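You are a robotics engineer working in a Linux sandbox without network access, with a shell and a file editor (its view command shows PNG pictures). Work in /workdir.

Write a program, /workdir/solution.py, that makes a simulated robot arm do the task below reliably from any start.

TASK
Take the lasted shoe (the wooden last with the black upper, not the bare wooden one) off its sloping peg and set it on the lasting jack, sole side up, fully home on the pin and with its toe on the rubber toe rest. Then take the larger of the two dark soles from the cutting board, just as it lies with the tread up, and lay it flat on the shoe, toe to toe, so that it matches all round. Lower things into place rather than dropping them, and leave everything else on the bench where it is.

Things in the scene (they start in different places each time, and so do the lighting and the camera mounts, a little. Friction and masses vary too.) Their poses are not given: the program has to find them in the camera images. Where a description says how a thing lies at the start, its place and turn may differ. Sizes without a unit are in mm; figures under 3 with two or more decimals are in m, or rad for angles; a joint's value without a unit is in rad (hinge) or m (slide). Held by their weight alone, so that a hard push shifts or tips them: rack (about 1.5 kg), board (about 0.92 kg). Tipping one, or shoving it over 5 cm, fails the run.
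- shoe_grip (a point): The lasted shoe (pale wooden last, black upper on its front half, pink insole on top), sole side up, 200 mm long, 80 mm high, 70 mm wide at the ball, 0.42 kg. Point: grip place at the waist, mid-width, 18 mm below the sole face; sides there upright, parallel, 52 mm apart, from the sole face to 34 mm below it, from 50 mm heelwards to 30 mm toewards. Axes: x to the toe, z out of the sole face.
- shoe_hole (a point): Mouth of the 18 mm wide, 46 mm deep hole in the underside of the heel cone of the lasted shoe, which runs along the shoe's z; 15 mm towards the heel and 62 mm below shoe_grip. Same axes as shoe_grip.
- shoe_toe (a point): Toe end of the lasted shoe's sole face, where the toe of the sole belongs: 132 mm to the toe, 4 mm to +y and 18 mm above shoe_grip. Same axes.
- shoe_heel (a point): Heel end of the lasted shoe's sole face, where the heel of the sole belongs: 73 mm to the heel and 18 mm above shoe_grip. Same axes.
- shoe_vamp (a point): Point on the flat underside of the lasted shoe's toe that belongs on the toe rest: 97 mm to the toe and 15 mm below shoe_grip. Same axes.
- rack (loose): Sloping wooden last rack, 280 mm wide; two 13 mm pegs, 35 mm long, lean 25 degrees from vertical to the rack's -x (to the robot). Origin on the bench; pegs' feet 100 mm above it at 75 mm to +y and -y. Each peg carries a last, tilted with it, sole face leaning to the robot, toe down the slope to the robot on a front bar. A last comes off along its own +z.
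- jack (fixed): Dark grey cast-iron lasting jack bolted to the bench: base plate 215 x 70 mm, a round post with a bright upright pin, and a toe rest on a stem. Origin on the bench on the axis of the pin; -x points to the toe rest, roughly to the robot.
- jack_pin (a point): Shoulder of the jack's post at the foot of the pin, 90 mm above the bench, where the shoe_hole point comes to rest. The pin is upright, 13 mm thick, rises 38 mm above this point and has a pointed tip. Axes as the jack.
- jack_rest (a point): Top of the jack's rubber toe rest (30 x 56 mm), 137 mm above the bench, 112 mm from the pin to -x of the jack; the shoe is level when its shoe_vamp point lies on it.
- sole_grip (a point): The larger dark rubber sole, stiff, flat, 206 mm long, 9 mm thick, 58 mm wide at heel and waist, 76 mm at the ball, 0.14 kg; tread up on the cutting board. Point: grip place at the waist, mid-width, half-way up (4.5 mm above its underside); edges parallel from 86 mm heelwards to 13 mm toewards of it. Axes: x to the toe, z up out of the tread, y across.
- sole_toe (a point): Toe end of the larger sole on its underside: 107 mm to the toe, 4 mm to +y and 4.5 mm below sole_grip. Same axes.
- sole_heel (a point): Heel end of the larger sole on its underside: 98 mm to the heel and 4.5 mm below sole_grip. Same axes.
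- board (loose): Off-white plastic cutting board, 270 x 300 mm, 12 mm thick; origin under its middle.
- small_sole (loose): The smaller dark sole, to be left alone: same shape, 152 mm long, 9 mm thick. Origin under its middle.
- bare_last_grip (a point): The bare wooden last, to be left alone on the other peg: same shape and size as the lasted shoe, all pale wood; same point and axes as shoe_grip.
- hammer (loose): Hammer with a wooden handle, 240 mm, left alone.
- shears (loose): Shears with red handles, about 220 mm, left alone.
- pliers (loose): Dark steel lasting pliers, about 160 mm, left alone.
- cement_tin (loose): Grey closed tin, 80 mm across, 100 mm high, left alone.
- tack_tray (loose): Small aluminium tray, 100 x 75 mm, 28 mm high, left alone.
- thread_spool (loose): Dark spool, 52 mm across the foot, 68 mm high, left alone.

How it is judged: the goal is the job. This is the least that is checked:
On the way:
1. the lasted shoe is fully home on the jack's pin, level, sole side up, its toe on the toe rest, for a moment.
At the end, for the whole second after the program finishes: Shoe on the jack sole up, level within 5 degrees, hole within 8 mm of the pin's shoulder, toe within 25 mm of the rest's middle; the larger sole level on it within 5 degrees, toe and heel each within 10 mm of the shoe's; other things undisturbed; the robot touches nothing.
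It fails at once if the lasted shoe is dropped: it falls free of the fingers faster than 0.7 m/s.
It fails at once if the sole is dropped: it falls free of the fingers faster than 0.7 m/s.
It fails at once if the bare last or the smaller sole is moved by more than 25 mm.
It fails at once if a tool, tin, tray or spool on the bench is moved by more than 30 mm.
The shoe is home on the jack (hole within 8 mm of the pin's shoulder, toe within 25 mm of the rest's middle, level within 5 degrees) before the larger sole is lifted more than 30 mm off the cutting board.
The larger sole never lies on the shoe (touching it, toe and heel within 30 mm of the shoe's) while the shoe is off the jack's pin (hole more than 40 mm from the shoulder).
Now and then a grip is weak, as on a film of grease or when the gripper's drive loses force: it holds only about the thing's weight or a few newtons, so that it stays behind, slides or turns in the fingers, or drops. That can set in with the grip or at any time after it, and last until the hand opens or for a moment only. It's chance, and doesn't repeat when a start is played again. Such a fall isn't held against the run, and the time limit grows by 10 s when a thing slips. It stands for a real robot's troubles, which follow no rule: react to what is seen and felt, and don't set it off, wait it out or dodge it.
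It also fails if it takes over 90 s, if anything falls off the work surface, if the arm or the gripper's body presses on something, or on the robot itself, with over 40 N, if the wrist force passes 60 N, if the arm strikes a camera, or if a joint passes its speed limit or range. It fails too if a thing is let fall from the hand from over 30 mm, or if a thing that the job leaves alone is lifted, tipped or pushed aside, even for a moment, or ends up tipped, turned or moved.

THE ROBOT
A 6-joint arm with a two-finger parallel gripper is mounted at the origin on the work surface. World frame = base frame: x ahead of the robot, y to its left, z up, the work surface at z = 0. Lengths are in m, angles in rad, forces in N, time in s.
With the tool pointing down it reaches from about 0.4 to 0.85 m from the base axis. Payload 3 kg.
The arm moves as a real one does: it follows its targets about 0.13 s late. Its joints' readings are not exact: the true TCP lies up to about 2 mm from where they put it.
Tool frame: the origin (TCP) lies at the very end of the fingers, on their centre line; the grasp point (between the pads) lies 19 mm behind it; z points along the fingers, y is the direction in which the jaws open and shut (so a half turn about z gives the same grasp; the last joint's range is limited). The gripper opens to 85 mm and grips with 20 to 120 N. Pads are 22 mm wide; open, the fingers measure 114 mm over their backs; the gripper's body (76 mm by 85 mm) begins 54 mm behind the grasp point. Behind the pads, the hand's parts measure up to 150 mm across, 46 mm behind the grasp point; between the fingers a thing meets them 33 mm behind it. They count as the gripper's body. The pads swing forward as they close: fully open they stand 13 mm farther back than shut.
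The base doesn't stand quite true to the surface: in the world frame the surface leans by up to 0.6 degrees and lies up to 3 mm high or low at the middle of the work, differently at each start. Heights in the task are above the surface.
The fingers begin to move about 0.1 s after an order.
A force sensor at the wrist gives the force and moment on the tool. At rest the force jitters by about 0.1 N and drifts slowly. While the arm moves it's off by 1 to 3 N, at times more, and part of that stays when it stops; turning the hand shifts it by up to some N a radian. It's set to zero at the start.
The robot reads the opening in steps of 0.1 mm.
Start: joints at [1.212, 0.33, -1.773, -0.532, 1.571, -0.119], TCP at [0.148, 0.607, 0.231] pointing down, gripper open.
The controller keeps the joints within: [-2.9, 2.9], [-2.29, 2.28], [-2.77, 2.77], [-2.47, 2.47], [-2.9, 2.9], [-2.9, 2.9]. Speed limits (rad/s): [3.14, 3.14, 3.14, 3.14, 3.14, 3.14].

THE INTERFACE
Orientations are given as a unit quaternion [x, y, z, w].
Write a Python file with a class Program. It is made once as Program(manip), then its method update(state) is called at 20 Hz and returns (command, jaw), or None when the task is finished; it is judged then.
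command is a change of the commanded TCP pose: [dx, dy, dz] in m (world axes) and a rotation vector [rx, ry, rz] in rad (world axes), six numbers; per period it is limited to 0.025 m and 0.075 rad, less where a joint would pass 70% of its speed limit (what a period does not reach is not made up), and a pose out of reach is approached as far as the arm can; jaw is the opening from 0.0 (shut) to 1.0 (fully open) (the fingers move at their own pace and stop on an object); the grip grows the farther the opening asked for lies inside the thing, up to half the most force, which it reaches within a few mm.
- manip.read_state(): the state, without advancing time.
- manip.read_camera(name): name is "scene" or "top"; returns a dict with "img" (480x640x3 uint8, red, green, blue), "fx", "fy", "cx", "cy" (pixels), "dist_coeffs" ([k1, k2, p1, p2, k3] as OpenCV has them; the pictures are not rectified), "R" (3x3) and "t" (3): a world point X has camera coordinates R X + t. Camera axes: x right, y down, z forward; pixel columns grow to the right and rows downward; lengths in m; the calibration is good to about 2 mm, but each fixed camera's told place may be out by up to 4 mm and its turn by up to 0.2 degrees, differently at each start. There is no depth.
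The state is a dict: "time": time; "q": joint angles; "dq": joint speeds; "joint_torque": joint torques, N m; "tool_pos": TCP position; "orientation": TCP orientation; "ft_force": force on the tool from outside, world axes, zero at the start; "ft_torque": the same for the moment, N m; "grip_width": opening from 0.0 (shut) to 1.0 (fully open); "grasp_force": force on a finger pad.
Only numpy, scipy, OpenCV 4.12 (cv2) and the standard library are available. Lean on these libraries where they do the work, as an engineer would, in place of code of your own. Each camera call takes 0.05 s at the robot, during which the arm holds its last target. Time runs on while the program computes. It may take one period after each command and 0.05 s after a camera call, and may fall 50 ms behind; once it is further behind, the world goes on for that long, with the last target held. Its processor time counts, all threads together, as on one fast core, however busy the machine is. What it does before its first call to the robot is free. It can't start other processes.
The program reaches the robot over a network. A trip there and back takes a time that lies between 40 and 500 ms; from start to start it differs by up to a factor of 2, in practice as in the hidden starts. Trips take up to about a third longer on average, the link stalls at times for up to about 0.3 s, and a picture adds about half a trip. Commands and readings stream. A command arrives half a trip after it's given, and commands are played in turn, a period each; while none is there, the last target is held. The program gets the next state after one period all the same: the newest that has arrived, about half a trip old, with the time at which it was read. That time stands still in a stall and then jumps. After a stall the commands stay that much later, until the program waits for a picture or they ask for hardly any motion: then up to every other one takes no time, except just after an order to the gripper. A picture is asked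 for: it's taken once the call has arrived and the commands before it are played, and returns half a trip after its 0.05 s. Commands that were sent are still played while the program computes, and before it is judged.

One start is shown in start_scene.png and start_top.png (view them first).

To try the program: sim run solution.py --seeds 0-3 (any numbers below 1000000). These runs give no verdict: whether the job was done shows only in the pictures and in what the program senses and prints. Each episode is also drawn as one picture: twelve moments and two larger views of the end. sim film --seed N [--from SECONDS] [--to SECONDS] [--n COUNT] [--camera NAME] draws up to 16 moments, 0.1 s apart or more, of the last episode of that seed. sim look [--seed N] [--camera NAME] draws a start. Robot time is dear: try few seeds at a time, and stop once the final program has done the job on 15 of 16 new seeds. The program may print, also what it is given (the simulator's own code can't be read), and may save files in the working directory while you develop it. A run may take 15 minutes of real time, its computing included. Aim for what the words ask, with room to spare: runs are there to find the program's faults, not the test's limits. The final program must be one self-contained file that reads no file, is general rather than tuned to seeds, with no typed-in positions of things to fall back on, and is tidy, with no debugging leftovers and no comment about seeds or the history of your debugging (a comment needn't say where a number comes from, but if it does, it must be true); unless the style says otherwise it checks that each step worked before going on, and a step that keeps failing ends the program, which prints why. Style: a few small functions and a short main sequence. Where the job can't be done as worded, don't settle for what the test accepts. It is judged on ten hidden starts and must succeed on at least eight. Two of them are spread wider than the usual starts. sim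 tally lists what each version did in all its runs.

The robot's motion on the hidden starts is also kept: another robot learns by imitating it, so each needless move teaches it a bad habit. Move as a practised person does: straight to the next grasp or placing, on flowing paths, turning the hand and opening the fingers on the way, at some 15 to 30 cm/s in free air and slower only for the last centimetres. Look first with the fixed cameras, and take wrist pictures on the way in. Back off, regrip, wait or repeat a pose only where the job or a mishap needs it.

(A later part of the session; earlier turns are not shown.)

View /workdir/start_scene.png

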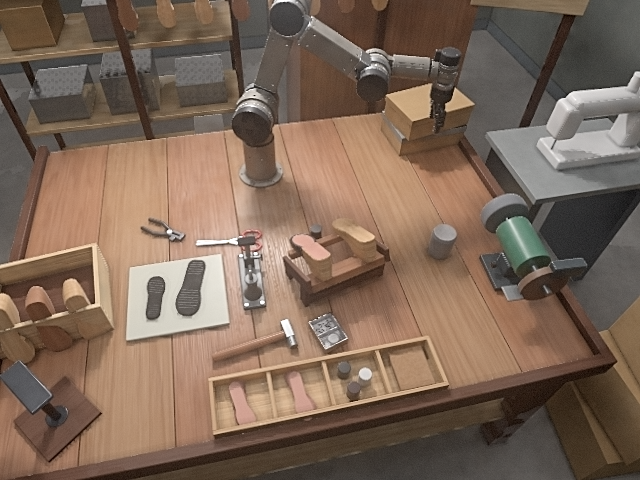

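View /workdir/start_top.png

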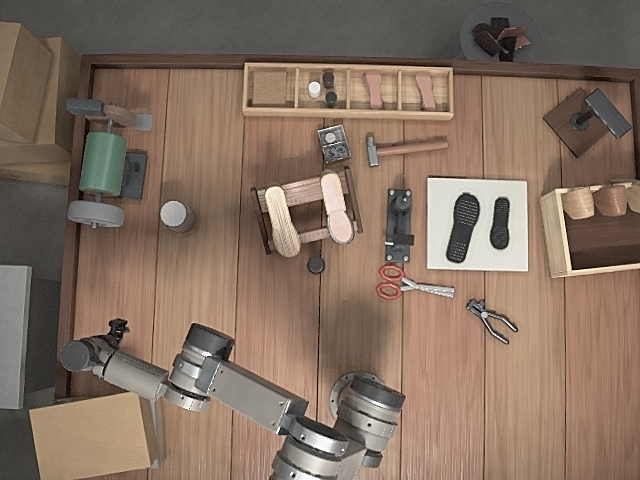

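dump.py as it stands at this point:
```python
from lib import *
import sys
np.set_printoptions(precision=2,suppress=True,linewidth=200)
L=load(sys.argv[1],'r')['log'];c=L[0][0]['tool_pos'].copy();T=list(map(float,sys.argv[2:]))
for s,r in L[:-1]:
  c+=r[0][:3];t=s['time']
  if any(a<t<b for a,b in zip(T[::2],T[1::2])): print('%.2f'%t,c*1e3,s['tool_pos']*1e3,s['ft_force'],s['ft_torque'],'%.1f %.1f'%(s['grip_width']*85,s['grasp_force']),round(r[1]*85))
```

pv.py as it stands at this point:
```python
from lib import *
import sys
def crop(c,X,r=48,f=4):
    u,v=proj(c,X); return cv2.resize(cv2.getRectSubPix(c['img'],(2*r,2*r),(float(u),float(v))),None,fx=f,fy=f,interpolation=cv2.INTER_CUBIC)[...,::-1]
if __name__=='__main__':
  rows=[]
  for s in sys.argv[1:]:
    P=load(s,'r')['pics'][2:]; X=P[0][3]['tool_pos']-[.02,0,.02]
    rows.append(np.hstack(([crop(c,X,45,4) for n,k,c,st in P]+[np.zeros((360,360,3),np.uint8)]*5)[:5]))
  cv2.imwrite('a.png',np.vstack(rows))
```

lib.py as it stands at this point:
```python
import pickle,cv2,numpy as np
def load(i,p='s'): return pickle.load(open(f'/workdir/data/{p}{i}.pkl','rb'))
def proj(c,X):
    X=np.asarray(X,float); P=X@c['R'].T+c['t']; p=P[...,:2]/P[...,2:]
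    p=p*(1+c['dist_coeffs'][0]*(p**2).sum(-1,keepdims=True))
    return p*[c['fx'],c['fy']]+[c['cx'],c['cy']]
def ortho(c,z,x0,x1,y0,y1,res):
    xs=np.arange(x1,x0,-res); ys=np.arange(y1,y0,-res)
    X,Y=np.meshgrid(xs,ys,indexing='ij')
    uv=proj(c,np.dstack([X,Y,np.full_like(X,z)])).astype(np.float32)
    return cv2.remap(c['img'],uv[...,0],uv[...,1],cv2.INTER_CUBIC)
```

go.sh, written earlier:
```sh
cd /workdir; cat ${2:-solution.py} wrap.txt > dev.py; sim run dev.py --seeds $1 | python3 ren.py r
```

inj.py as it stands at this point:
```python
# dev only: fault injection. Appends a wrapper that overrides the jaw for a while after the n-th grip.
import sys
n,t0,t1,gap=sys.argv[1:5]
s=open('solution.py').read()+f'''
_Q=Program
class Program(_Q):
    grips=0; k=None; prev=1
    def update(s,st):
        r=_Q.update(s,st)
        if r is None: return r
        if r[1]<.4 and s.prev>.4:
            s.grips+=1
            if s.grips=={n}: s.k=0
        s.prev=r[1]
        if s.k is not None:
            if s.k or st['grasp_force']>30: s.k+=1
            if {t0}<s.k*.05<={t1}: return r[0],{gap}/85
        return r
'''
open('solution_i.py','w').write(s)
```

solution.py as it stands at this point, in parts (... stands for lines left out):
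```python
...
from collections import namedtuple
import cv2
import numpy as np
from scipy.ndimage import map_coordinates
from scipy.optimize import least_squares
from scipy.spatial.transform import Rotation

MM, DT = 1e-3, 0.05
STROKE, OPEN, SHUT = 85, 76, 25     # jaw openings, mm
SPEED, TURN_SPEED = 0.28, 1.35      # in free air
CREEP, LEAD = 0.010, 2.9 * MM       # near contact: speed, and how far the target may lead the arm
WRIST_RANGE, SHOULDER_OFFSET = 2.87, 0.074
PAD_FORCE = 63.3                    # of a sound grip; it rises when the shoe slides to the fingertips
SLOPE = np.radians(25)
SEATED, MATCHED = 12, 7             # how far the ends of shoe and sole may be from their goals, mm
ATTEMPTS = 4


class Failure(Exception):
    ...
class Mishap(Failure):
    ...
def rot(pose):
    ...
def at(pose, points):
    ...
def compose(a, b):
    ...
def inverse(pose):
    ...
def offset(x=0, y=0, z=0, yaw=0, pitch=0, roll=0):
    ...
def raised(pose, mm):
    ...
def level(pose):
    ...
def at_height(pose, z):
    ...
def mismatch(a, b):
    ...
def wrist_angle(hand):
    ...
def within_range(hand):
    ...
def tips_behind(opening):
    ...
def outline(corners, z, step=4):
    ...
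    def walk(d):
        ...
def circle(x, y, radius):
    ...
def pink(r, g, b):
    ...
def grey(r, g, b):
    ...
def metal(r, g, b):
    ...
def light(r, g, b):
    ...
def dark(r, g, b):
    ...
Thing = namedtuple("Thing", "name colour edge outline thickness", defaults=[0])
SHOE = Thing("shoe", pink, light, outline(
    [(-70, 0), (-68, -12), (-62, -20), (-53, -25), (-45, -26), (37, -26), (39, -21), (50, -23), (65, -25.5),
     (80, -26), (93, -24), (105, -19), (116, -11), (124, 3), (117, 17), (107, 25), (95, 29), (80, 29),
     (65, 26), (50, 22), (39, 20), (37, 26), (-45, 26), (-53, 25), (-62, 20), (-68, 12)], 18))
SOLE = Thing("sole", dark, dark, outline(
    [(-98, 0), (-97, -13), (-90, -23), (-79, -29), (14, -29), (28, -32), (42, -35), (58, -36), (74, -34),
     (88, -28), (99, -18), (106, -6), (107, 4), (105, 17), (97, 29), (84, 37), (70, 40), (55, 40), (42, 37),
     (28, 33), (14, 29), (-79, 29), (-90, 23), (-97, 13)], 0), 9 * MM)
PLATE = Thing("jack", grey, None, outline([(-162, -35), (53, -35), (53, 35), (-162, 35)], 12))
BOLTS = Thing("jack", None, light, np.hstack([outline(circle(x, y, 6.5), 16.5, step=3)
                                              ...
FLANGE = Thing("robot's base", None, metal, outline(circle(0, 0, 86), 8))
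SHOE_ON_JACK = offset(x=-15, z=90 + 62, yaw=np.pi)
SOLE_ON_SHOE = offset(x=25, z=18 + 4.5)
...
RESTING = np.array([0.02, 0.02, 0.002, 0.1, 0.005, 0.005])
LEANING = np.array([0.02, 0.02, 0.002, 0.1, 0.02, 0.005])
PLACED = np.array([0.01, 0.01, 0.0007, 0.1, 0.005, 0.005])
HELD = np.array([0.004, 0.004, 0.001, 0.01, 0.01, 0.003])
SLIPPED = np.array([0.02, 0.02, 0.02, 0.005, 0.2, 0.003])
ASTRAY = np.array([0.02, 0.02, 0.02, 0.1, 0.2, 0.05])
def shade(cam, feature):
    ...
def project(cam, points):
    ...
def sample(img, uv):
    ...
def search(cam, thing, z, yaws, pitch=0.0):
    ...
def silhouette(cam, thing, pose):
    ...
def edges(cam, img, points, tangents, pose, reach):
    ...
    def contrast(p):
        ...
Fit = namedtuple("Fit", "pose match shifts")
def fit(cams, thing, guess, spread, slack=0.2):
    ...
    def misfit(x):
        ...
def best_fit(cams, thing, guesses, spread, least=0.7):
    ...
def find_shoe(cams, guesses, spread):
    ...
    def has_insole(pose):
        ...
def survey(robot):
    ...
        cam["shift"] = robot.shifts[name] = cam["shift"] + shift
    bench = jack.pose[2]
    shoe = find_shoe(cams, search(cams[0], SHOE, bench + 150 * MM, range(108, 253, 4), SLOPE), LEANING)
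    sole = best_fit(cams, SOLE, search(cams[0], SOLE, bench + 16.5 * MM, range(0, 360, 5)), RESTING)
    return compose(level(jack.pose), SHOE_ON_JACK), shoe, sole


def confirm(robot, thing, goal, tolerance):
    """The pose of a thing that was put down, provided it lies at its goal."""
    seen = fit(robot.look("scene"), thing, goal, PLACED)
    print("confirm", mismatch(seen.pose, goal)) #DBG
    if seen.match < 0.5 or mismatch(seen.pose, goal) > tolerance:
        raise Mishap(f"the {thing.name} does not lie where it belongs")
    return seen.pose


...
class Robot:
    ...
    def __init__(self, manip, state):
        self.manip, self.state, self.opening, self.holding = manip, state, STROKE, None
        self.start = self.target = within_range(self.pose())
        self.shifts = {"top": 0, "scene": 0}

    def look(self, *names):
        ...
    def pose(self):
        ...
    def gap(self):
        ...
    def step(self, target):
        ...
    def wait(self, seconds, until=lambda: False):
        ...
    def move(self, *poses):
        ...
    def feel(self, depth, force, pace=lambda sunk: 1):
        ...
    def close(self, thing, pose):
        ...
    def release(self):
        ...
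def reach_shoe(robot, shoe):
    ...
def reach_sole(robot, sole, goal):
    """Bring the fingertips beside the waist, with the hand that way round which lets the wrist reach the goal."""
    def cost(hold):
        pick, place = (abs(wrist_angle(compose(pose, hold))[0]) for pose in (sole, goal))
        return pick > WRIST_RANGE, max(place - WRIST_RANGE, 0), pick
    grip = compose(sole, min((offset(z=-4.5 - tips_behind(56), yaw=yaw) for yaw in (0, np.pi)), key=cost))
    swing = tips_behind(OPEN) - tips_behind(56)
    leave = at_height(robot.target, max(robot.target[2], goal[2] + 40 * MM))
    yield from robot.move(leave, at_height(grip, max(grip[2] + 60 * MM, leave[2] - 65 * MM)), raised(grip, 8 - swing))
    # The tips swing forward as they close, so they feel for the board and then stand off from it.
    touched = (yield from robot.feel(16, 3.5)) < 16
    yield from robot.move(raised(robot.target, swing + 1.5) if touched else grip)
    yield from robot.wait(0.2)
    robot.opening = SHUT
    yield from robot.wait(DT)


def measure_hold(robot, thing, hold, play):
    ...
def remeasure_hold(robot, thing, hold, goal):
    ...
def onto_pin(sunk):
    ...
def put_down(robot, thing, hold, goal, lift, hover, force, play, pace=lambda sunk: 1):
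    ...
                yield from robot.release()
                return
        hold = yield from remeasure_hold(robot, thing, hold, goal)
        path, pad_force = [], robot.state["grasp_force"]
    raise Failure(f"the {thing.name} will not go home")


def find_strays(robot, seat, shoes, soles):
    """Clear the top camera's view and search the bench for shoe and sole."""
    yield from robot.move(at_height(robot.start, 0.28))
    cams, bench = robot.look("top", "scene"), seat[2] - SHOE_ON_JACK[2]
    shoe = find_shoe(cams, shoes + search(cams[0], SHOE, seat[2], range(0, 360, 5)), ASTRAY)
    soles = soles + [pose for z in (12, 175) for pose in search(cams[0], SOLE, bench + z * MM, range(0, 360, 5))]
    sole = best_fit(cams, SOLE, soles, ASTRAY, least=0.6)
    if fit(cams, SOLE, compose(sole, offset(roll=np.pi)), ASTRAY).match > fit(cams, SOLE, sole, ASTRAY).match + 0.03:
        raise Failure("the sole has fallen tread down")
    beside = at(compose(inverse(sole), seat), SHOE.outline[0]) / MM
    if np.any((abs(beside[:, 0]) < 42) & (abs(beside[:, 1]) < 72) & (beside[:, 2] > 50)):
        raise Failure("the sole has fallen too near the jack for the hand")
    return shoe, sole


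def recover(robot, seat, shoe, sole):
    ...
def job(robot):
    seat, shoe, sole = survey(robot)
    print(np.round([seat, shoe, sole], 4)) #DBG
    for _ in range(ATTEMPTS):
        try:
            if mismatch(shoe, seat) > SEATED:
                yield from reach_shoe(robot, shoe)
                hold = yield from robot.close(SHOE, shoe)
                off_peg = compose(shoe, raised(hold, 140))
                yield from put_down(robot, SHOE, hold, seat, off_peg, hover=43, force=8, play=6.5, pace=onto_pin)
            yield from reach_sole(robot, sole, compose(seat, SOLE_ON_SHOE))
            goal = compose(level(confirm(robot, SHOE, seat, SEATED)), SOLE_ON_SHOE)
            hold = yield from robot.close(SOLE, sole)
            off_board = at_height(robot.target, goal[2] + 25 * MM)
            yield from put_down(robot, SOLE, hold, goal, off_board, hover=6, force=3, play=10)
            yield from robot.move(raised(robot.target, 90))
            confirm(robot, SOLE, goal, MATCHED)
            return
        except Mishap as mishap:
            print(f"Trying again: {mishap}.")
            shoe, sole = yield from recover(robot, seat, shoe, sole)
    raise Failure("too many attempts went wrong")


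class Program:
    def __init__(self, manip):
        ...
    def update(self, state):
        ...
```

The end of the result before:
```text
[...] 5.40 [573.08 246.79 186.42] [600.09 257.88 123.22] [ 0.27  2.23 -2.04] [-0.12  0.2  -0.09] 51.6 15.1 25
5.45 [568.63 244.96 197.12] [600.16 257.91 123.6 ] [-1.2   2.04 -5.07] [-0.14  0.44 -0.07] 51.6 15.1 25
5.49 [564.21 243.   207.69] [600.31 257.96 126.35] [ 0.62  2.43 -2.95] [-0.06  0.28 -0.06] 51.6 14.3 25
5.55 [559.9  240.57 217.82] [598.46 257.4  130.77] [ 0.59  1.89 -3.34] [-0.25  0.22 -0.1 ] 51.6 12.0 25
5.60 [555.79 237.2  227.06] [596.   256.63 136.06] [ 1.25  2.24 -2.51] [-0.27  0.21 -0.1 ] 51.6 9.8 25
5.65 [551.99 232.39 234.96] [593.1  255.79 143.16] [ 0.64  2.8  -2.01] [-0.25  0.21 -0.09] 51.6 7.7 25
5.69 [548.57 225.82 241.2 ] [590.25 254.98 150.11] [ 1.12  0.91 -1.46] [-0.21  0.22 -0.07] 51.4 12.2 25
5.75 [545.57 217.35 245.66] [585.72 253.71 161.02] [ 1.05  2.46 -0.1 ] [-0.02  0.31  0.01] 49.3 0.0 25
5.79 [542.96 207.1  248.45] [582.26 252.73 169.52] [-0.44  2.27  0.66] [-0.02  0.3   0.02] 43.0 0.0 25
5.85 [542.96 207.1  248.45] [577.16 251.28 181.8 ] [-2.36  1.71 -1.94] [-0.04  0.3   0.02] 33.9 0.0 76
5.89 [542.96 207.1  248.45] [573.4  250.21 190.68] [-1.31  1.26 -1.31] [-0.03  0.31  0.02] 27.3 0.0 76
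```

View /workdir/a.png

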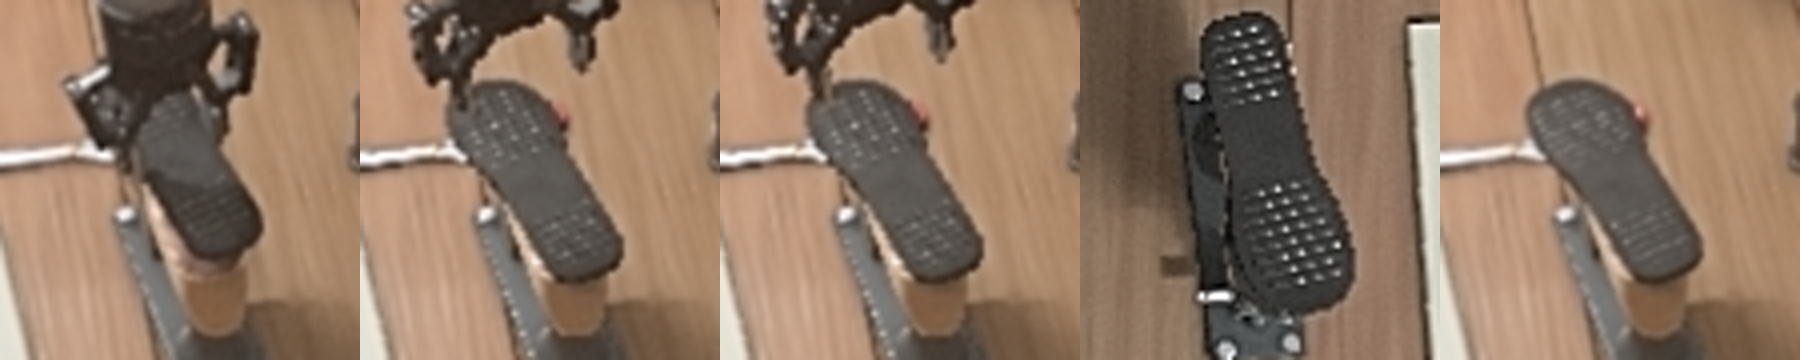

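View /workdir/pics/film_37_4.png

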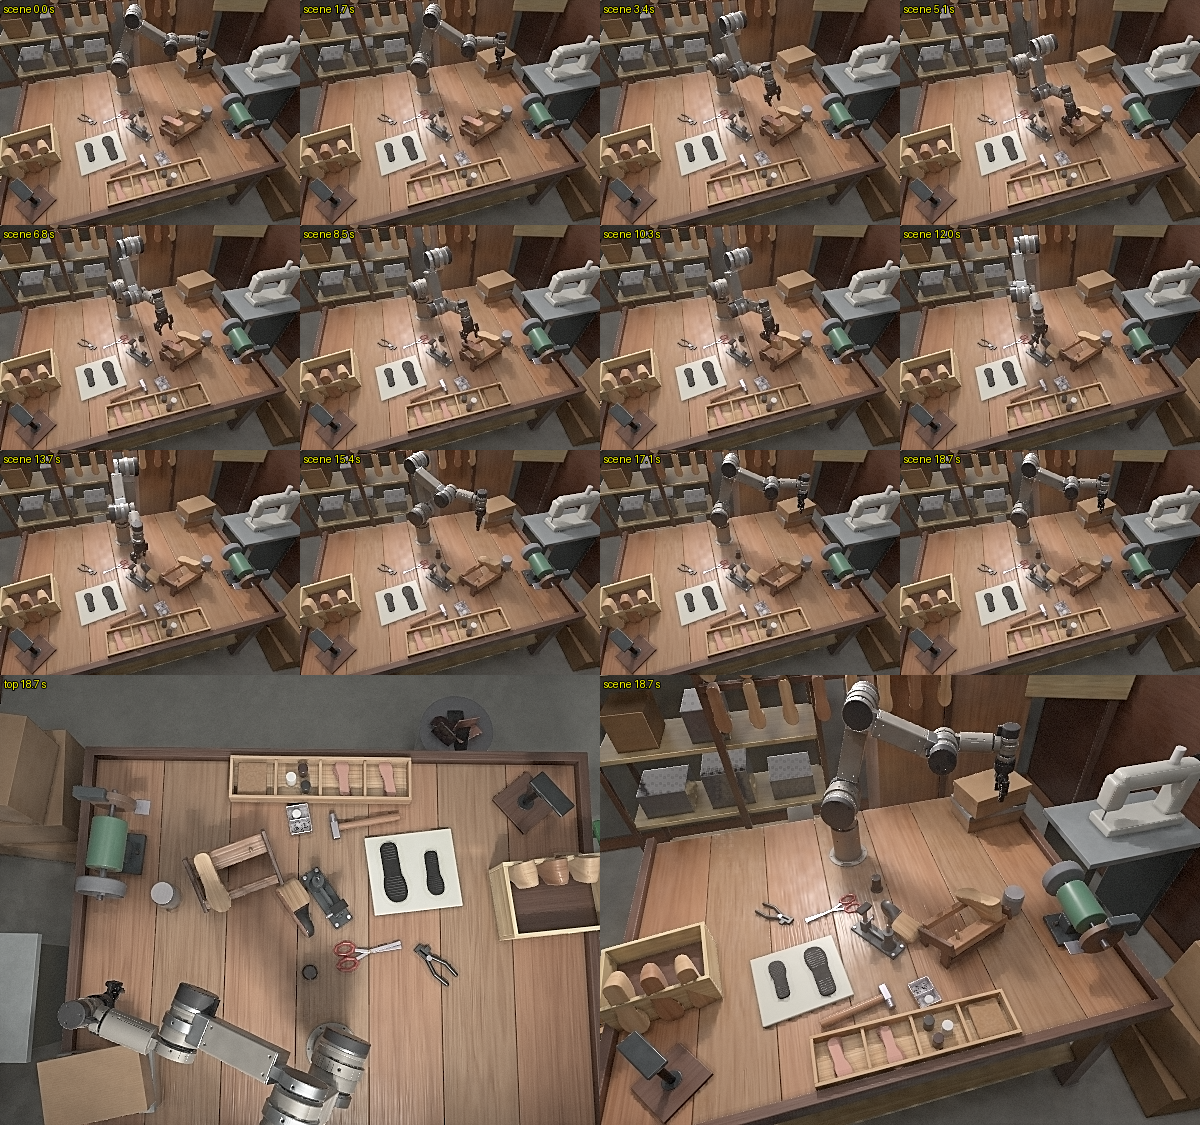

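```bash
cd /workdir; python3 - <<'E'
s=open('solution.py').read()
def rep(a,b):
    global s
    assert s.count(a)==1,(a,s.count(a)); s=s.replace(a,b)
def between(a,b,new):
    global s
    i=s.index(a); j=s.index(b,i); s=s[:i]+new+s[j:]
rep('''        self.shifts = {"top": 0, "scene": 0}
''','''        self.shifts = {"top": 0, "scene": 0}    # corrections to the pictures, pixels
        self.rise = 0                           # grip height as felt, less grip height as seen
''')
rep('''    touched = (yield from robot.feel(16, 3.5)) < 16
    yield from robot.move(raised(robot.target, swing + 1.5) if touched else grip)
''','''    if (yield from robot.feel(16, 3.5)) < 16:
        robot.rise = (robot.target[2] - grip[2]) / MM + swing + 1.5
    yield from robot.move(raised(grip, robot.rise))
''')
between('def find_strays(','def job(','''def covers(sole, seat):
    return sole[2] > seat[2]


def find_strays(robot, seat, shoe, soles):
    """Clear the top camera's view and search the bench for shoe and sole."""
    yield from robot.move(at_height(robot.start, 0.28))
    cams, bench, all_round = robot.look("top", "scene"), seat[2] - SHOE_ON_JACK[2], range(0, 360, 5)
    soles = soles + [pose for z in (12, 175) for pose in search(cams[0], SOLE, bench + z * MM, all_round)]
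    sole = best_fit(cams, SOLE, soles, ASTRAY, least=0.6)
    upright, flipped = (fit(cams, SOLE, compose(sole, offset(roll=roll)), ASTRAY).match for roll in (0, np.pi))
    if flipped > upright + 0.03:
        raise Failure("the sole has fallen tread down")
    if not covers(sole, seat):
        shoe = find_shoe(cams, [shoe, seat, *search(cams[0], SHOE, seat[2], all_round)], ASTRAY)
    x, y, z = at(compose(inverse(sole), seat), SHOE.outline[0]).T / MM
    if np.any((abs(x) < 42) & (abs(y) < 72) & (z > 50)):
        raise Failure("the sole has fallen too near the jack for the hand")
    return shoe, sole


def recover(robot, seat, shoe, sole):
    """Let go, draw back, and find shoe and sole again: most likely where they were or where they belong."""
    yield from robot.release()
    yield from robot.move(compose(robot.target, offset(z=max(250 - robot.target[2] / MM, 10))))
    cams = robot.look("scene")
    soles = [sole] + [compose(seat, SOLE_ON_SHOE + offset(yaw=yaw)) for yaw in (0, -0.17, 0.17)]
    try:
        new_sole = best_fit(cams, SOLE, soles, PLACED)
        new_shoe = shoe if covers(new_sole, seat) else best_fit(cams, SHOE, [shoe, seat], PLACED)
    except Failure:
        new_shoe, new_sole = yield from find_strays(robot, seat, shoe, soles)
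    # A thing that stayed behind has been centred by the jaws, so the same grip fits it best.
    return [old if mismatch(old, new) < 8 else new for old, new in ((shoe, new_shoe), (sole, new_sole))]


''')
rep('''            goal = compose(level(confirm(robot, SHOE, seat, SEATED)), SOLE_ON_SHOE)
            hold = yield from robot.close(SOLE, sole)
''','''            if not covers(sole, seat):
                shoe = level(confirm(robot, SHOE, seat, SEATED))
            goal = compose(shoe, SOLE_ON_SHOE)
            hold = yield from robot.close(SOLE, sole)
''')
open('solution.py','w').write(s)
E
G() { grep -v -e '^ *\[' -e 'fit jack' -e blue -e "robot's" -e printed; }
python3 inj.py 2 1.3 1.7 61; bash go.sh 4 solution_i.py | G
sed 's/^WRIST_RANGE, SHOULDER_OFFSET = 2.87/WRIST_RANGE, SHOULDER_OFFSET = 2.58/' solution.py > solution_w.py; bash go.sh 8 solution_w.py | G; sim tally | tail -3
```

```text
seed 4: ran (32.32 s, 0.57 s of it while the program computed)
  peaks (forces smoothed over 0.04 s; joint_speed as a share of its limit): {'wrist_N': 30.51, 'joint_speed': 0.4}
    fit shoe 2 [-12.   -5.4  -0.1   1.8  -0.5  -0. ] [0.94 1.  ]
    fit sole 2 [-1.1  2.1 -0.4 -0.7 -0.  -0. ] [0.99 1.  ]
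    grip 4.85 51.11147540983607 62.749103307724
    fit shoe 1 [-0.4 -0.9  0.   0.   0.  -0. ] [1.]
    feel 11.6833 52 41.261461936257206 [-2.76740913  2.22220018  9.20374143]
    feel 16.4667 16 6.334422522058876 [-4.35898096  1.46476819 11.28341086]
    fit shoe 1 [ 0.7  0.5  0.  -0.4 -0.  -0. ] [0.92]
    confirm 1.2037136572269163
    grip 17.5333 55.283840749414516 61.635332107543945
    Trying again: the sole slipped out of the fingers.
    fit sole 1 [ 0.8  0.7 -0.   0.2 -0.1 -0. ] [1.]
    fit shoe 1 [-0.   0.2  0.  -0.4 -0.  -0. ] [0.82]
    fit shoe 1 [ 0.7  0.6  0.  -0.8 -0.  -0. ] [0.82]
    feel 23.2333 16 6.321537146390789 [-3.62789567  1.58482004  7.5545188 ]
    fit shoe 1 [ 0.6  0.4  0.  -0.4 -0.  -0. ] [0.91]
    confirm 1.0063627386898
    grip 24.2917 55.283840749414516 61.45112156867981
    fit sole 1 [ 1.2  1.3 -0.   0.  -0.   0. ] [0.94]
    feel 29.1417 15 6.33521559998057 [-3.11743282  0.8133285   7.08628039]
    fit sole 1 [ 1.6  0.1  0.   0.4 -0.   0. ] [0.84]
    confirm 2.175972521830765
    Done.
seed 4 drawn, picture: /workdir/pics/film_39_4.png
1 run
seed 8: ran (40.32 s, 0.57 s of it while the program computed)
  peaks (forces smoothed over 0.04 s; joint_speed as a share of its limit): {'wrist_N': 24.73, 'joint_speed': 0.49}
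    fit shoe 2 [-12.9  -5.3  -2.6   2.1  -0.7  -0. ] [0.9  0.98]
    fit sole 2 [ 1.1 -1.  -0.3  1.3  0.  -0. ] [0.98 0.99]
    grip 4.7417 51.2418618266979 50.900943875312805
    fit shoe 1 [-0.6 -1.3  0.  -0.   0.  -0. ] [0.67]
    feel 12.4167 52 45.091483091924424 [-1.46983281  1.93396377  8.99660926]
    feel 17.0583 16 7.765282076211365 [-0.40947163  3.09843101  7.78321826]
    fit shoe 1 [ 4.2 -0.3  0.  -1.1 -0.1 -0. ] [0.85]
    confirm 4.815710748762193
    grip 18.1167 55.41422716627635 62.55842685699463
    fit sole 1 [ 4.2  0.2 -0.2 -0.  -0.1  0. ] [0.94]
    feel 23.725 15 6.438965242441863 [-1.89252385  0.34220578  4.8231886 ]
    fit sole 1 [ 3.9 -5.8 -0.   0.4  0.   0. ] [0.49]
    confirm 7.61939498265157
    Trying again: the sole does not lie where it belongs.
    fit sole 1 [0. 0. 0. 0. 0. 0.] [0.]
    fit sole 1 [ 7.5  1.7 -0.   6.2 -0.   0. ] [0.94]
    feel 32.4833 16 16.257332095091893 [-0.18446095  0.74835307  0.30999111]
    grip 33.625 55.1534543325527 62.17900514602661
    fit sole 1 [-0.1  0.3 -0.  -0.  -0.  -0. ] [1.]
    feel 37.2417 15 5.944077518907437 [-2.1186023   0.01471391  4.96282752]
    fit sole 1 [ 2.1 -1.1  0.  -0.1 -0.   0. ] [0.83]
    confirm 2.448797029512241
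    Done.
seed 8 drawn, picture: /workdir/pics/film_40_8.png
1 run
version 10, dev.py: 1 runs, on seeds 4; peak wrist force 30 N, highest fall 0 mm, largest shift of a thing to be left alone 2 mm
version 11, dev.py: 1 runs, on seeds 8; peak wrist force 25 N, highest fall 0 mm, largest shift of a thing to be left alone 1 mm
The program as it stands hasn't run.
```

```bash
cd /workdir; python3 dump.py 4 17.5 18.2; python3 - <<'E'
s=open('solution.py').read()
a=s[s.index('    seen = fit(robot.look("scene"), thing, goal'):s.index('    print("confirm"')]
s=s.replace(a,'''    cams = robot.look("scene")
    seen = max((fit(cams, thing, pose, PLACED) for pose in askew(goal)), key=lambda f: f.match)
''').replace('if seen.match < 0.5 or mismatch(seen.pose, goal)','if seen.match < 0.6 or mismatch(seen.pose, goal)')
s=s.replace('def confirm(','''def askew(pose):
    return [pose + offset(yaw=yaw) for yaw in (0, -0.15, 0.15)]


def confirm(''').replace('[sole] + [compose(seat, SOLE_ON_SHOE + offset(yaw=yaw)) for yaw in (0, -0.17, 0.17)]','[sole, *askew(compose(seat, SOLE_ON_SHOE))]')
open('solution.py','w').write(s)
open('solution_i.py','w').write(s+'''
_Q=Program
class Program(_Q):
    k=0; done=0
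    def update(s,st):
        r=_Q.update(s,st)
        if r is None: return r
        if not s.done and st['grasp_force']>30 and 53.5<st['grip_width']*85<58 and st['tool_pos'][2]>.11: s.done=1;s.k=8
        if s.k: s.k-=1; return r[0],61/85
        return r
''')
E
G() { grep -v -e '^ *\[' -e 'fit jack' -e blue -e "robot's" -e printed; }
bash go.sh 5-6 solution_i.py | G; sim tally | tail -2
```

```text
17.53 [ 588.87 -197.86   11.03] [ 589.63 -198.     12.06] [-1.55  2.85  7.55] [-0.05  0.25 -0.08] 55.3 61.6 25
17.58 [ 588.87 -197.86   11.75] [ 589.64 -198.02   12.12] [-3.57  4.37  7.88] [ 0.33  0.66 -0.09] 55.2 61.6 25
17.63 [ 588.87 -197.86   13.59] [ 589.64 -198.02   12.13] [-3.64  4.02  7.83] [ 0.29  0.69 -0.09] 55.2 61.6 25
17.68 [ 588.87 -197.86   17.13] [ 589.64 -198.02   12.13] [-3.66  4.04  7.9 ] [ 0.29  0.7  -0.08] 55.2 61.6 25
17.73 [ 588.87 -197.86   22.77] [ 589.64 -198.     12.11] [1.07 3.28 1.42] [ 0.2  -0.17 -0.  ] 55.2 62.7 25
17.77 [ 588.87 -197.86   30.66] [ 589.61 -198.     12.08] [ 0.42  3.12 -1.28] [ 0.1  -0.   -0.02] 56.5 27.1 25
17.83 [ 588.87 -197.86   40.66] [ 589.39 -197.9    11.86] [-0.48  2.88 -1.96] [ 0.12  0.02 -0.02] 57.0 16.9 25
17.88 [ 588.87 -197.86   52.36] [ 589.31 -197.86   12.37] [-0.29  3.67 -2.14] [ 0.09  0.02 -0.03] 57.0 16.0 25
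17.93 [ 588.87 -197.86   65.18] [ 589.12 -197.77   13.53] [-0.16  3.86 -1.94] [ 0.09  0.01 -0.02] 57.0 15.4 25
17.98 [ 588.87 -197.86   78.56] [ 588.86 -197.64   16.71] [ 0.19  2.84 -2.38] [ 0.09 -0.   -0.02] 57.0 12.6 25
18.02 [ 588.87 -197.86   92.09] [ 588.82 -197.63   19.69] [ 0.31  3.63 -1.29] [ 0.09  0.   -0.03] 57.0 5.3 25
18.08 [ 588.87 -197.86  105.63] [ 589.   -197.71   28.41] [1.34 1.9  0.22] [ 0.09  0.   -0.02] 47.7 0.0 25
18.12 [ 588.87 -197.86  105.63] [ 589.12 -197.77   35.11] [0.74 3.25 0.01] [ 0.1   0.01 -0.03] 41.3 0.0 76
18.18 [ 588.87 -197.86  105.63] [ 589.19 -197.8    46.32] [ 0.3   2.31 -1.07] [ 0.09  0.   -0.01] 32.2 0.0 76
seed 5: ran (42.97 s, 1.57 s of it while the program computed)
  peaks (forces smoothed over 0.04 s; joint_speed as a share of its limit): {'wrist_N': 22.54, 'joint_speed': 0.29}
    fit shoe 2 [-14.4 -11.    1.4   2.   -0.4  -0.1] [1. 1.]
    fit sole 2 [ 0.6 -1.4 -2.7  1.   0.  -0. ] [1. 1.]
    grip 4.075 51.2418618266979 62.54613161087036
    fit shoe 1 [-0.6  0.5  0.   0.   0.  -0. ] [0.94]
    feel 11.925 52 43.74534626707738 [-4.48604281  0.45916061  8.92703101]
    feel 17.3917 16 9.276562197660468 [-1.15869451  0.66422932  4.02817043]
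    fit shoe 1 [ 1.7 -1.2  0.  -0.  -0.  -0. ] [0.99]
    fit shoe 1 [ 1.7 -1.2  0.   8.4 -0.  -0. ] [0.99]
    fit shoe 1 [ 1.7 -1.1  0.  -8.5 -0.1 -0. ] [1.]
    confirm 2.210788782011043
    grip 18.45 55.41422716627635 61.25035643577576
    Trying again: the sole slipped out of the fingers.
    fit sole 1 [-10.5  18.8   0.   -6.9  -0.    0. ] [0.11]
    fit sole 1 [11.1 -1.8 -0.   0.3  0.  -0. ] [0.24]
    fit sole 1 [ 17.7 -11.5  -0.1  -1.3   0.   -0. ] [0.34]
    fit sole 1 [ 6.   5.2 -0.   1.  -0.  -0. ] [0.29]
    fit sole 2 [-20.1  21.9  -3.7   0.8   3.    0.1] [0.14 0.12]
    fit sole 2 [-16.2   5.6 -38.    1.   -2.3  -1.1] [0.27 0.24]
    fit sole 2 [  3.5  -7.8 -19.5  -0.5  -1.6  -1. ] [0.26 0.33]
    fit sole 2 [ -3.4   8.9 -16.    0.1   0.3  -1.5] [0.23 0.3 ]
    fit sole 2 [ 0.4  1.1 -0.1  2.8  0.2  0.3] [1. 1.]
    fit sole 2 [ 0.   0.  -0.   0.  -0.   0.3] [1. 1.]
    fit sole 2 [ 1.1 -1.2  0.3  2.1  0.1  1.2] [0.89 0.93]
    fit shoe 2 [-1.8  0.8 -2.2  0.4 -1.  -1. ] [0.84 1.  ]
    feel 32.975 16 6.7421501753554445 [-3.27339447  0.15297272  6.56225117]
    fit shoe 1 [ 1.7 -1.1  0.  -0.  -0.  -0. ] [1.]
    fit shoe 1 [ 1.8 -1.2  0.   8.3 -0.  -0. ] [0.99]
    fit shoe 1 [ 1.7 -1.1  0.  -8.4 -0.1 -0. ] [1.]
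    confirm 2.101215359938009
    grip 34.0917 55.023067915690866 60.86987793445587
    fit sole 1 [ 1.3  0.2 -0.1 -0.  -0.   0. ] [0.78]
    feel 39.6833 15 8.256644516409562 [-1.00003615  0.38867806  4.07189746]
    fit sole 1 [ 2.9 -0.4 -0.   0.4 -0.  -0. ] [0.86]
    fit sole 1 [-19.  -11.3   0.    3.4  -0.    0. ] [0.5]
    fit sole 1 [ 3.3 -0.4 -0.  -7.7 -0.   0. ] [0.8]
    confirm 3.4677749989281197
    Done.
seed 6: ran (30.0 s, 2.27 s of it while the program computed)
  peaks (forces smoothed over 0.04 s; joint_speed as a share of its limit): {'wrist_N': 8.67, 'joint_speed': 0.41}
    fit shoe 2 [-2.7 -2.8 -1.3 -2.2 -0.5 -0. ] [0.94 0.93]
    fit sole 2 [ 0.3  1.  -0.   1.9 -0.   0. ] [1. 1.]
    grip 4.1333 51.2418618266979 63.1520140171051
    fit shoe 1 [ 1.8 -4.  -0.1 -0.  -0.  -0. ] [0.42]
    The shoe has shifted in the fingers.
    fit shoe 2 [ 3.3  3.3 15.6  0.   3.   0. ] [0.27 0.19]
    fit shoe 2 [-5.3 -2.  14.1 -0.  10.  -0. ] [0.53 0.25]
    fit shoe 2 [-4.6 -1.1 13.2 -0.   4.   0. ] [0.54 0.25]
    fit shoe 2 [ 0.4  0.9  9.9 -0.1  8.   0. ] [0.54 0.38]
    fit shoe 2 [1.7 1.1 7.4 0.  4.1 0. ] [0.6  0.81]
    fit shoe 2 [ 1.7  1.1  7.4  0.1 -3.8  0. ] [0.59 0.82]
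    fit shoe 2 [  1.7   1.1   7.5   0.  -11.7   0. ] [0.54 0.82]
    fit shoe 2 [  1.6   1.2   7.4   0.  -19.7   0. ] [0.59 0.85]
    fit shoe 2 [-3.8 16.7 -6.2 -0.  -3.9  0. ] [0.3  0.14]
    fit shoe 2 [-11.9  20.4  34.   -0.   -5.    0. ] [0.23 0.17]
    fit shoe 2 [  0.7   8.9 -22.   -0.1   0.6   0. ] [0.22 0.18]
    fit shoe 2 [-1.2 13.4 -1.6 -0.  -1.4  0. ] [0.25 0.27]
    fit shoe 2 [-7.1  2.2  1.8 -0.   1.6  0. ] [0.18 0.24]
    fit shoe 1 [ 0.3 -2.9 -0.  -0.   0.  -0. ] [0.44]
    The shoe has shifted in the fingers.
    fit shoe 2 [ 4.1  1.2 14.2 -0.   3.7  0. ] [0.26 0.17]
    fit shoe 2 [-6.5 -6.4 13.4 -0.1  6.3 -0. ] [0.42 0.24]
    fit shoe 2 [-1.9 -1.3  9.  -0.  11.4  0. ] [0.48 0.3 ]
    fit shoe 2 [ 1.2 -0.4  5.5  0.1 11.6  0. ] [0.59 0.82]
    fit shoe 2 [ 1.1 -0.4  5.4  0.1  3.8  0. ] [0.58 0.83]
    fit shoe 2 [ 1.1 -0.4  5.4  0.1 -4.2  0. ] [0.58 0.82]
    fit shoe 2 [  1.1  -0.5   5.5   0.1 -12.1   0. ] [0.57 0.82]
    fit shoe 2 [ -1.4   5.7  12.7   0.  -11.5  -0. ] [0.39 0.25]
    fit shoe 2 [-10.5   4.3  14.3  -0.   -3.8  -0. ] [0.23 0.22]
    fit shoe 2 [-10.4   5.8  15.6  -0.   -9.2  -0. ] [0.23 0.17]
    fit shoe 2 [ -1.5   8.9 -15.6  -0.    1.3  -0. ] [0.29 0.18]
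    fit shoe 2 [-2.  12.1 -4.8 -0.  -1.5  0. ] [0.25 0.2 ]
    fit shoe 2 [-7.9  0.9 -0.8 -0.   1.5  0. ] [0.15 0.25]
    fit shoe 1 [ 1.  -3.9 -0.1 -0.   0.  -0. ] [0.39]
    The shoe has shifted in the fingers.
    fit shoe 2 [ 3.8  2.9 12.9  0.   2.3  0. ] [0.35 0.18]
    fit shoe 2 [-6.9 -6.8 12.2 -0.1  6.5 -0. ] [0.43 0.22]
    fit shoe 2 [-2.6 -1.1  8.4  0.1 11.1  0. ] [0.52 0.38]
    fit shoe 2 [-2.3 -0.8  8.2  0.1  4.2  0. ] [0.51 0.4 ]
    fit shoe 2 [ 1.6 -0.2  6.5 -0.   4.5  0. ] [0.56 0.84]
    fit shoe 2 [ 1.5 -0.2  6.5 -0.  -3.5  0. ] [0.57 0.84]
    fit shoe 2 [  1.6  -0.2   6.6  -0.  -11.4   0. ] [0.56 0.86]
    fit shoe 2 [-1.4  6.5 17.6  0.1 -9.5 -0. ] [0.43 0.28]
    fit shoe 2 [ -3.9   6.2 -13.3  -0.1  -8.9  -0. ] [0.2  0.22]
    fit shoe 2 [-11.    4.9  17.8  -0.  -11.7  -0. ] [0.2  0.25]
    fit shoe 2 [ -1.    7.  -24.6  -0.    0.3   0. ] [0.25 0.19]
    fit shoe 2 [-1.6 12.7 -2.6 -0.  -1.4  0. ] [0.26 0.26]
    fit shoe 2 [-4.7  1.8 -2.3  0.  -1.7 -0. ] [0.21 0.23]
    fit shoe 1 [ 2.  -3.8 -0.1 -0.  -0.  -0. ] [0.42]
    The shoe has shifted in the fingers.
    fit shoe 2 [ 3.3  0.3 17.3 -0.   6.   0. ] [0.35 0.18]
    fit shoe 2 [-5.7 -3.6 12.9 -0.   9.2 -0. ] [0.47 0.26]
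    fit shoe 2 [-2.3 -1.6  8.7  0.1 10.6  0. ] [0.44 0.36]
    fit shoe 2 [ 0.2 -0.6  9.3 -0.1  7.5  0. ] [0.57 0.35]
    fit shoe 2 [ 1.6 -0.1  6.2  0.   3.8  0. ] [0.64 0.83]
    fit shoe 2 [ 1.7 -0.1  6.3  0.  -4.1  0. ] [0.63 0.83]
    fit shoe 2 [  1.7  -0.1   6.2   0.  -12.1   0. ] [0.66 0.83]
    fit shoe 2 [  1.7  -0.2   6.2   0.  -19.9   0. ] [0.64 0.85]
    fit shoe 2 [ -4.    7.3 -13.1  -0.1  -4.5   0. ] [0.24 0.21]
    fit shoe 2 [-10.5   4.7  16.9  -0.1 -13.3  -0. ] [0.23 0.24]
    fit shoe 2 [ -2.2   7.2 -10.9  -0.    3.   -0. ] [0.28 0.18]
    fit shoe 2 [-1.2 13.5 -2.1 -0.  -1.1  0. ] [0.27 0.27]
    fit shoe 2 [ -2.1   0.9 -26.   -0.    2.3   0. ] [0.14 0.33]
    Giving up: the shoe will not go home.
seed 5 drawn, picture: /workdir/pics/film_42_5.png
seed 6 drawn, picture: /workdir/pics/film_42_6.png
2 run
version 12, dev.py: 2 runs, on seeds 5-6; peak wrist force 22 N, highest fall 155 mm, largest shift of a thing to be left alone 2 mm
The program as it stands hasn't run.
```

```bash
cd /workdir; cp data/r6.pkl data/shade6.pkl; python3 - <<'E'
from pv import *
I=[]
for s in (6,8,10,11,16):
  n,k,c,st=load(s,'r')['pics'][2]; I.append(crop(c,st['tool_pos']+[.02,0,.03],30,6))
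cv2.imwrite('a.png',np.hstack(I))
E
```

View /workdir/a.png

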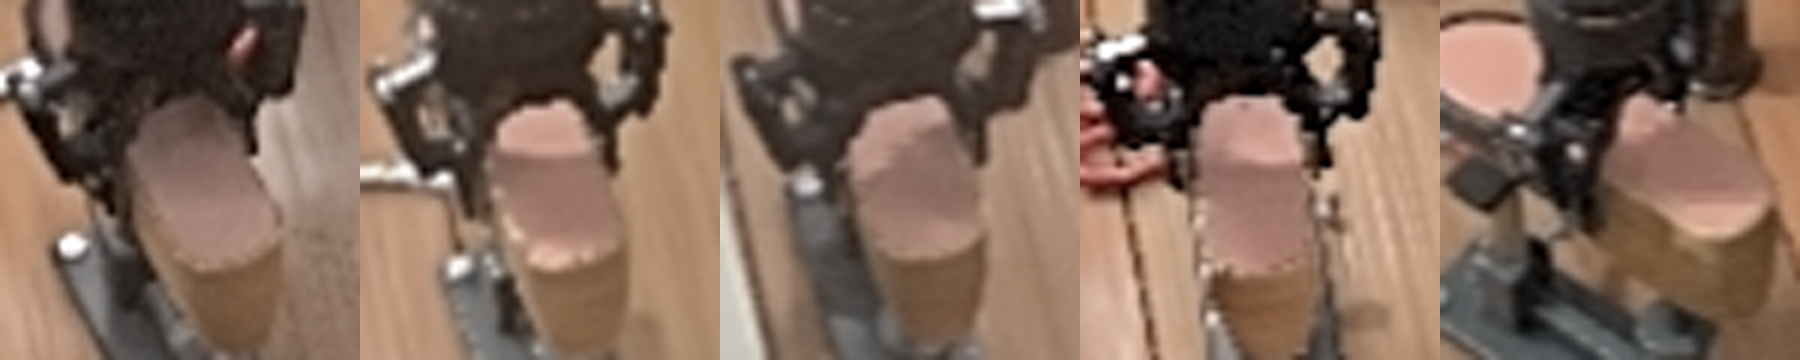

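```bash
cd /workdir; cat > t6.py <<'E'
import solution as S,pickle,os
from solution import *
from lib import load
S.print=lambda *a:None
np.set_printoptions(precision=1,suppress=True,linewidth=220)
class M:
    def __init__(s,P): s.P=P
    def read_camera(s,n): return s.P[n!='top'][2]
    def read_state(s): return s.P[1][3]
D=[]
for i in (0,2,3,4,5,6,8,9,10,11,12,13,14,15,18):
    L=load(i,'r');r=Robot(M(L['pics']),L['log'][0][0]);seat,shoe,sole=survey(r)
    r.state=next(s for s,_ in L['log'] if s['grasp_force']>30);hold=compose(inverse(shoe),r.pose())
    n,k,c,st=L['pics'][4 if i==0 else 2]
    if i==0: n,k,c,st=L['pics'][5]
    r.state=st;D.append((i,dict(c,shift=r.shifts['scene']),compose(r.pose(),inverse(hold)),[dict(L['pics'][j][2],shift=r.shifts[m]) for j,m in enumerate(('top','scene'))],shoe))
F={'blue':light,'mag':lambda r,g,b:2*np.log(r*b/g/g),'b/g':lambda r,g,b:2*np.log(b/g),
 'mag+blue':lambda r,g,b:1.5*np.log(r*b/g/g)+.6*b/100,'mag2+blue':lambda r,g,b:2*np.log(r*b/g/g)+.3*b/100,'lin':lambda r,g,b:(r+1.6*b-2.2*g)/50,'lin2':lambda r,g,b:(r+2*b-2.3*g)/60}
print([d[0] for d in D])
for n,f in F.items():
  for xm in (-15,):
    T=SHOE._replace(edge=f,outline=SHOE.outline[:,SHOE.outline[0,:,0]<xm*MM]);R=[]
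    for i,c,g,cams,shoe in D:
        s=fit([c],T,g,HELD);u=fit(cams,SHOE._replace(edge=f),shoe,LEANING);R.append([*(s.pose-g)[:2]*1e3,s.match*100,u.match*100])
    R=np.array(R);print(n,xm,R.mean(0),R.std(0));print(R.T)
E
python3 t6.py
```

```text
[0, 2, 3, 4, 5, 6, 8, 9, 10, 11, 12, 13, 14, 15, 18]
blue -15 [-0.3  0.5 86.1 94.6] [ 1.   1.9 16.1  5.5]
[[ -1.5  -1.1   0.5  -0.4  -0.6   1.8  -0.6  -1.4  -0.1   0.9   0.1  -1.7   0.6  -1.    0.4]
 [  2.4   2.5  -0.5  -0.9   0.5  -4.   -1.3   1.1   1.2  -1.3  -1.5   1.4   2.7   2.6   2.3]
 [ 97.2  97.2  94.4 100.   94.4  41.7  66.7  86.1  66.7  75.   86.1 100.   94.4  94.4  97.2]
 [ 99.6  93.9  91.7  96.9 100.   93.4  94.7  98.2  78.9  99.1  93.   98.2  86.   96.1  98.7]]
mag -15 [-1.   1.1 29.8 16.1] [ 1.2  2.2 26.5  9.6]
[[ 0.  -1.4 -2.8  0.  -3.2 -0.4 -0.1 -0.5  0.   0.4 -0.3 -2.  -3.  -1.9  0.3]
 [ 0.   3.8 -3.7  0.   4.8  1.7  0.6  0.2  0.   0.1  0.7  0.9  1.1  5.5  1.7]
 [ 0.  61.1 63.9  0.  27.8  0.  11.1 13.9  0.  25.  52.8 72.2 19.4 72.2 27.8]
 [ 3.9 28.1 31.1  7.  20.2  6.6  7.9  5.3  0.  20.6 25.9 20.2 19.3 21.9 23.2]]
b/g -15 [ 0.1  1.2 58.  65.6] [ 0.9  1.5 18.  10.7]
[[-0.3 -1.3  1.5  0.6  0.1  1.3  0.1 -0.9  0.1  1.   0.3 -1.4  1.  -0.5  0.7]
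 [ 2.6  2.5 -0.3 -0.1  0.6  0.2 -0.8  2.   2.7 -0.9 -0.3  1.5  3.5  3.2  1.4]
 [75.  80.6 77.8 55.6 58.3 33.3 50.  52.8 33.3 44.4 66.7 97.2 38.9 61.1 44.4]
 [62.3 73.7 70.6 62.7 57.9 57.5 63.2 83.8 50.4 78.5 75.9 69.3 40.8 70.6 66.2]]
mag+blue -15 [-0.4  0.6 84.8 94.3] [ 0.8  1.8 16.   4.5]
[[ -1.4  -1.1   0.2  -0.6  -0.9   1.3  -0.7  -1.3  -0.1   0.3   0.   -1.7   0.3  -1.1   0.5]
 [  2.3   2.8  -0.7  -1.    0.7  -2.8  -1.    0.7   1.4  -1.7  -1.2   1.4   2.8   3.    2.4]
 [ 94.4  94.4  94.4 100.   75.   41.7  69.4  94.4  66.7  72.2  86.1 100.   97.2  88.9  97.2]
 [ 97.4  92.1  90.8  94.7  99.1  93.4  93.4  96.9  79.4  96.1  96.5  96.5  94.7  96.5  96.5]]
mag2+blue -15 [-0.6  1.  80.2 90.7] [ 0.6  1.6 14.6  4.1]
[[ -1.4  -1.3   0.   -0.5  -0.5   0.4  -0.9  -1.1  -0.4  -0.1  -0.2  -1.8  -0.   -1.2   0.3]
 [  2.2   2.8  -1.   -0.7   0.6   2.3  -1.2   0.3   2.   -1.6  -0.7   1.4   2.9   3.2   2.4]
 [ 91.7  94.4  86.1  61.1  66.7  58.3  72.2  77.8  58.3  69.4  80.6 100.  100.   88.9  97.2]
 [ 94.7  87.3  89.9  90.8  93.   88.6  89.   93.   78.1  92.5  93.4  94.3  89.   94.3  92.5]]
lin -15 [-0.8  0.5 89.6 96.7] [ 0.8  1.9 12.7  4.7]
[[ -1.9  -1.4  -0.5  -1.2  -0.9   1.1  -1.2  -1.4  -0.4  -1.   -0.3  -2.2   0.1  -1.4  -0.2]
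 [  2.3   2.6  -0.9  -1.1   0.3  -3.   -1.7   0.9   1.4  -1.5  -1.3   1.3   2.8   2.6   2.4]
 [ 97.2 100.   94.4 100.  100.   55.6  77.8  91.7  69.4  86.1  83.3 100.  100.   94.4  94.4]
 [ 98.7  96.9  95.2  97.4 100.   97.8  95.2  98.7  79.8  98.7  97.4  98.7  98.2  97.4 100. ]]
lin2 -15 [-0.6  0.4 89.4 96.4] [ 0.9  2.1 12.1  4.8]
[[ -1.4  -1.3  -0.1  -0.9  -0.7   1.7  -1.1  -1.3  -0.3  -0.2  -0.3  -2.    0.2  -1.2   0.2]
 [  2.5   2.6  -0.8  -1.    0.4  -4.1  -2.    0.9   1.5  -1.8  -1.3   1.3   2.7   2.5   2.4]
 [ 97.2 100.   97.2 100.  100.   61.1  77.8  91.7  69.4  77.8  83.3 100.   97.2  94.4  94.4]
 [ 99.1  96.5  94.7  97.4 100.   97.4  94.7  98.2  79.4  99.1  96.5  98.2  97.8  96.9  99.6]]
```

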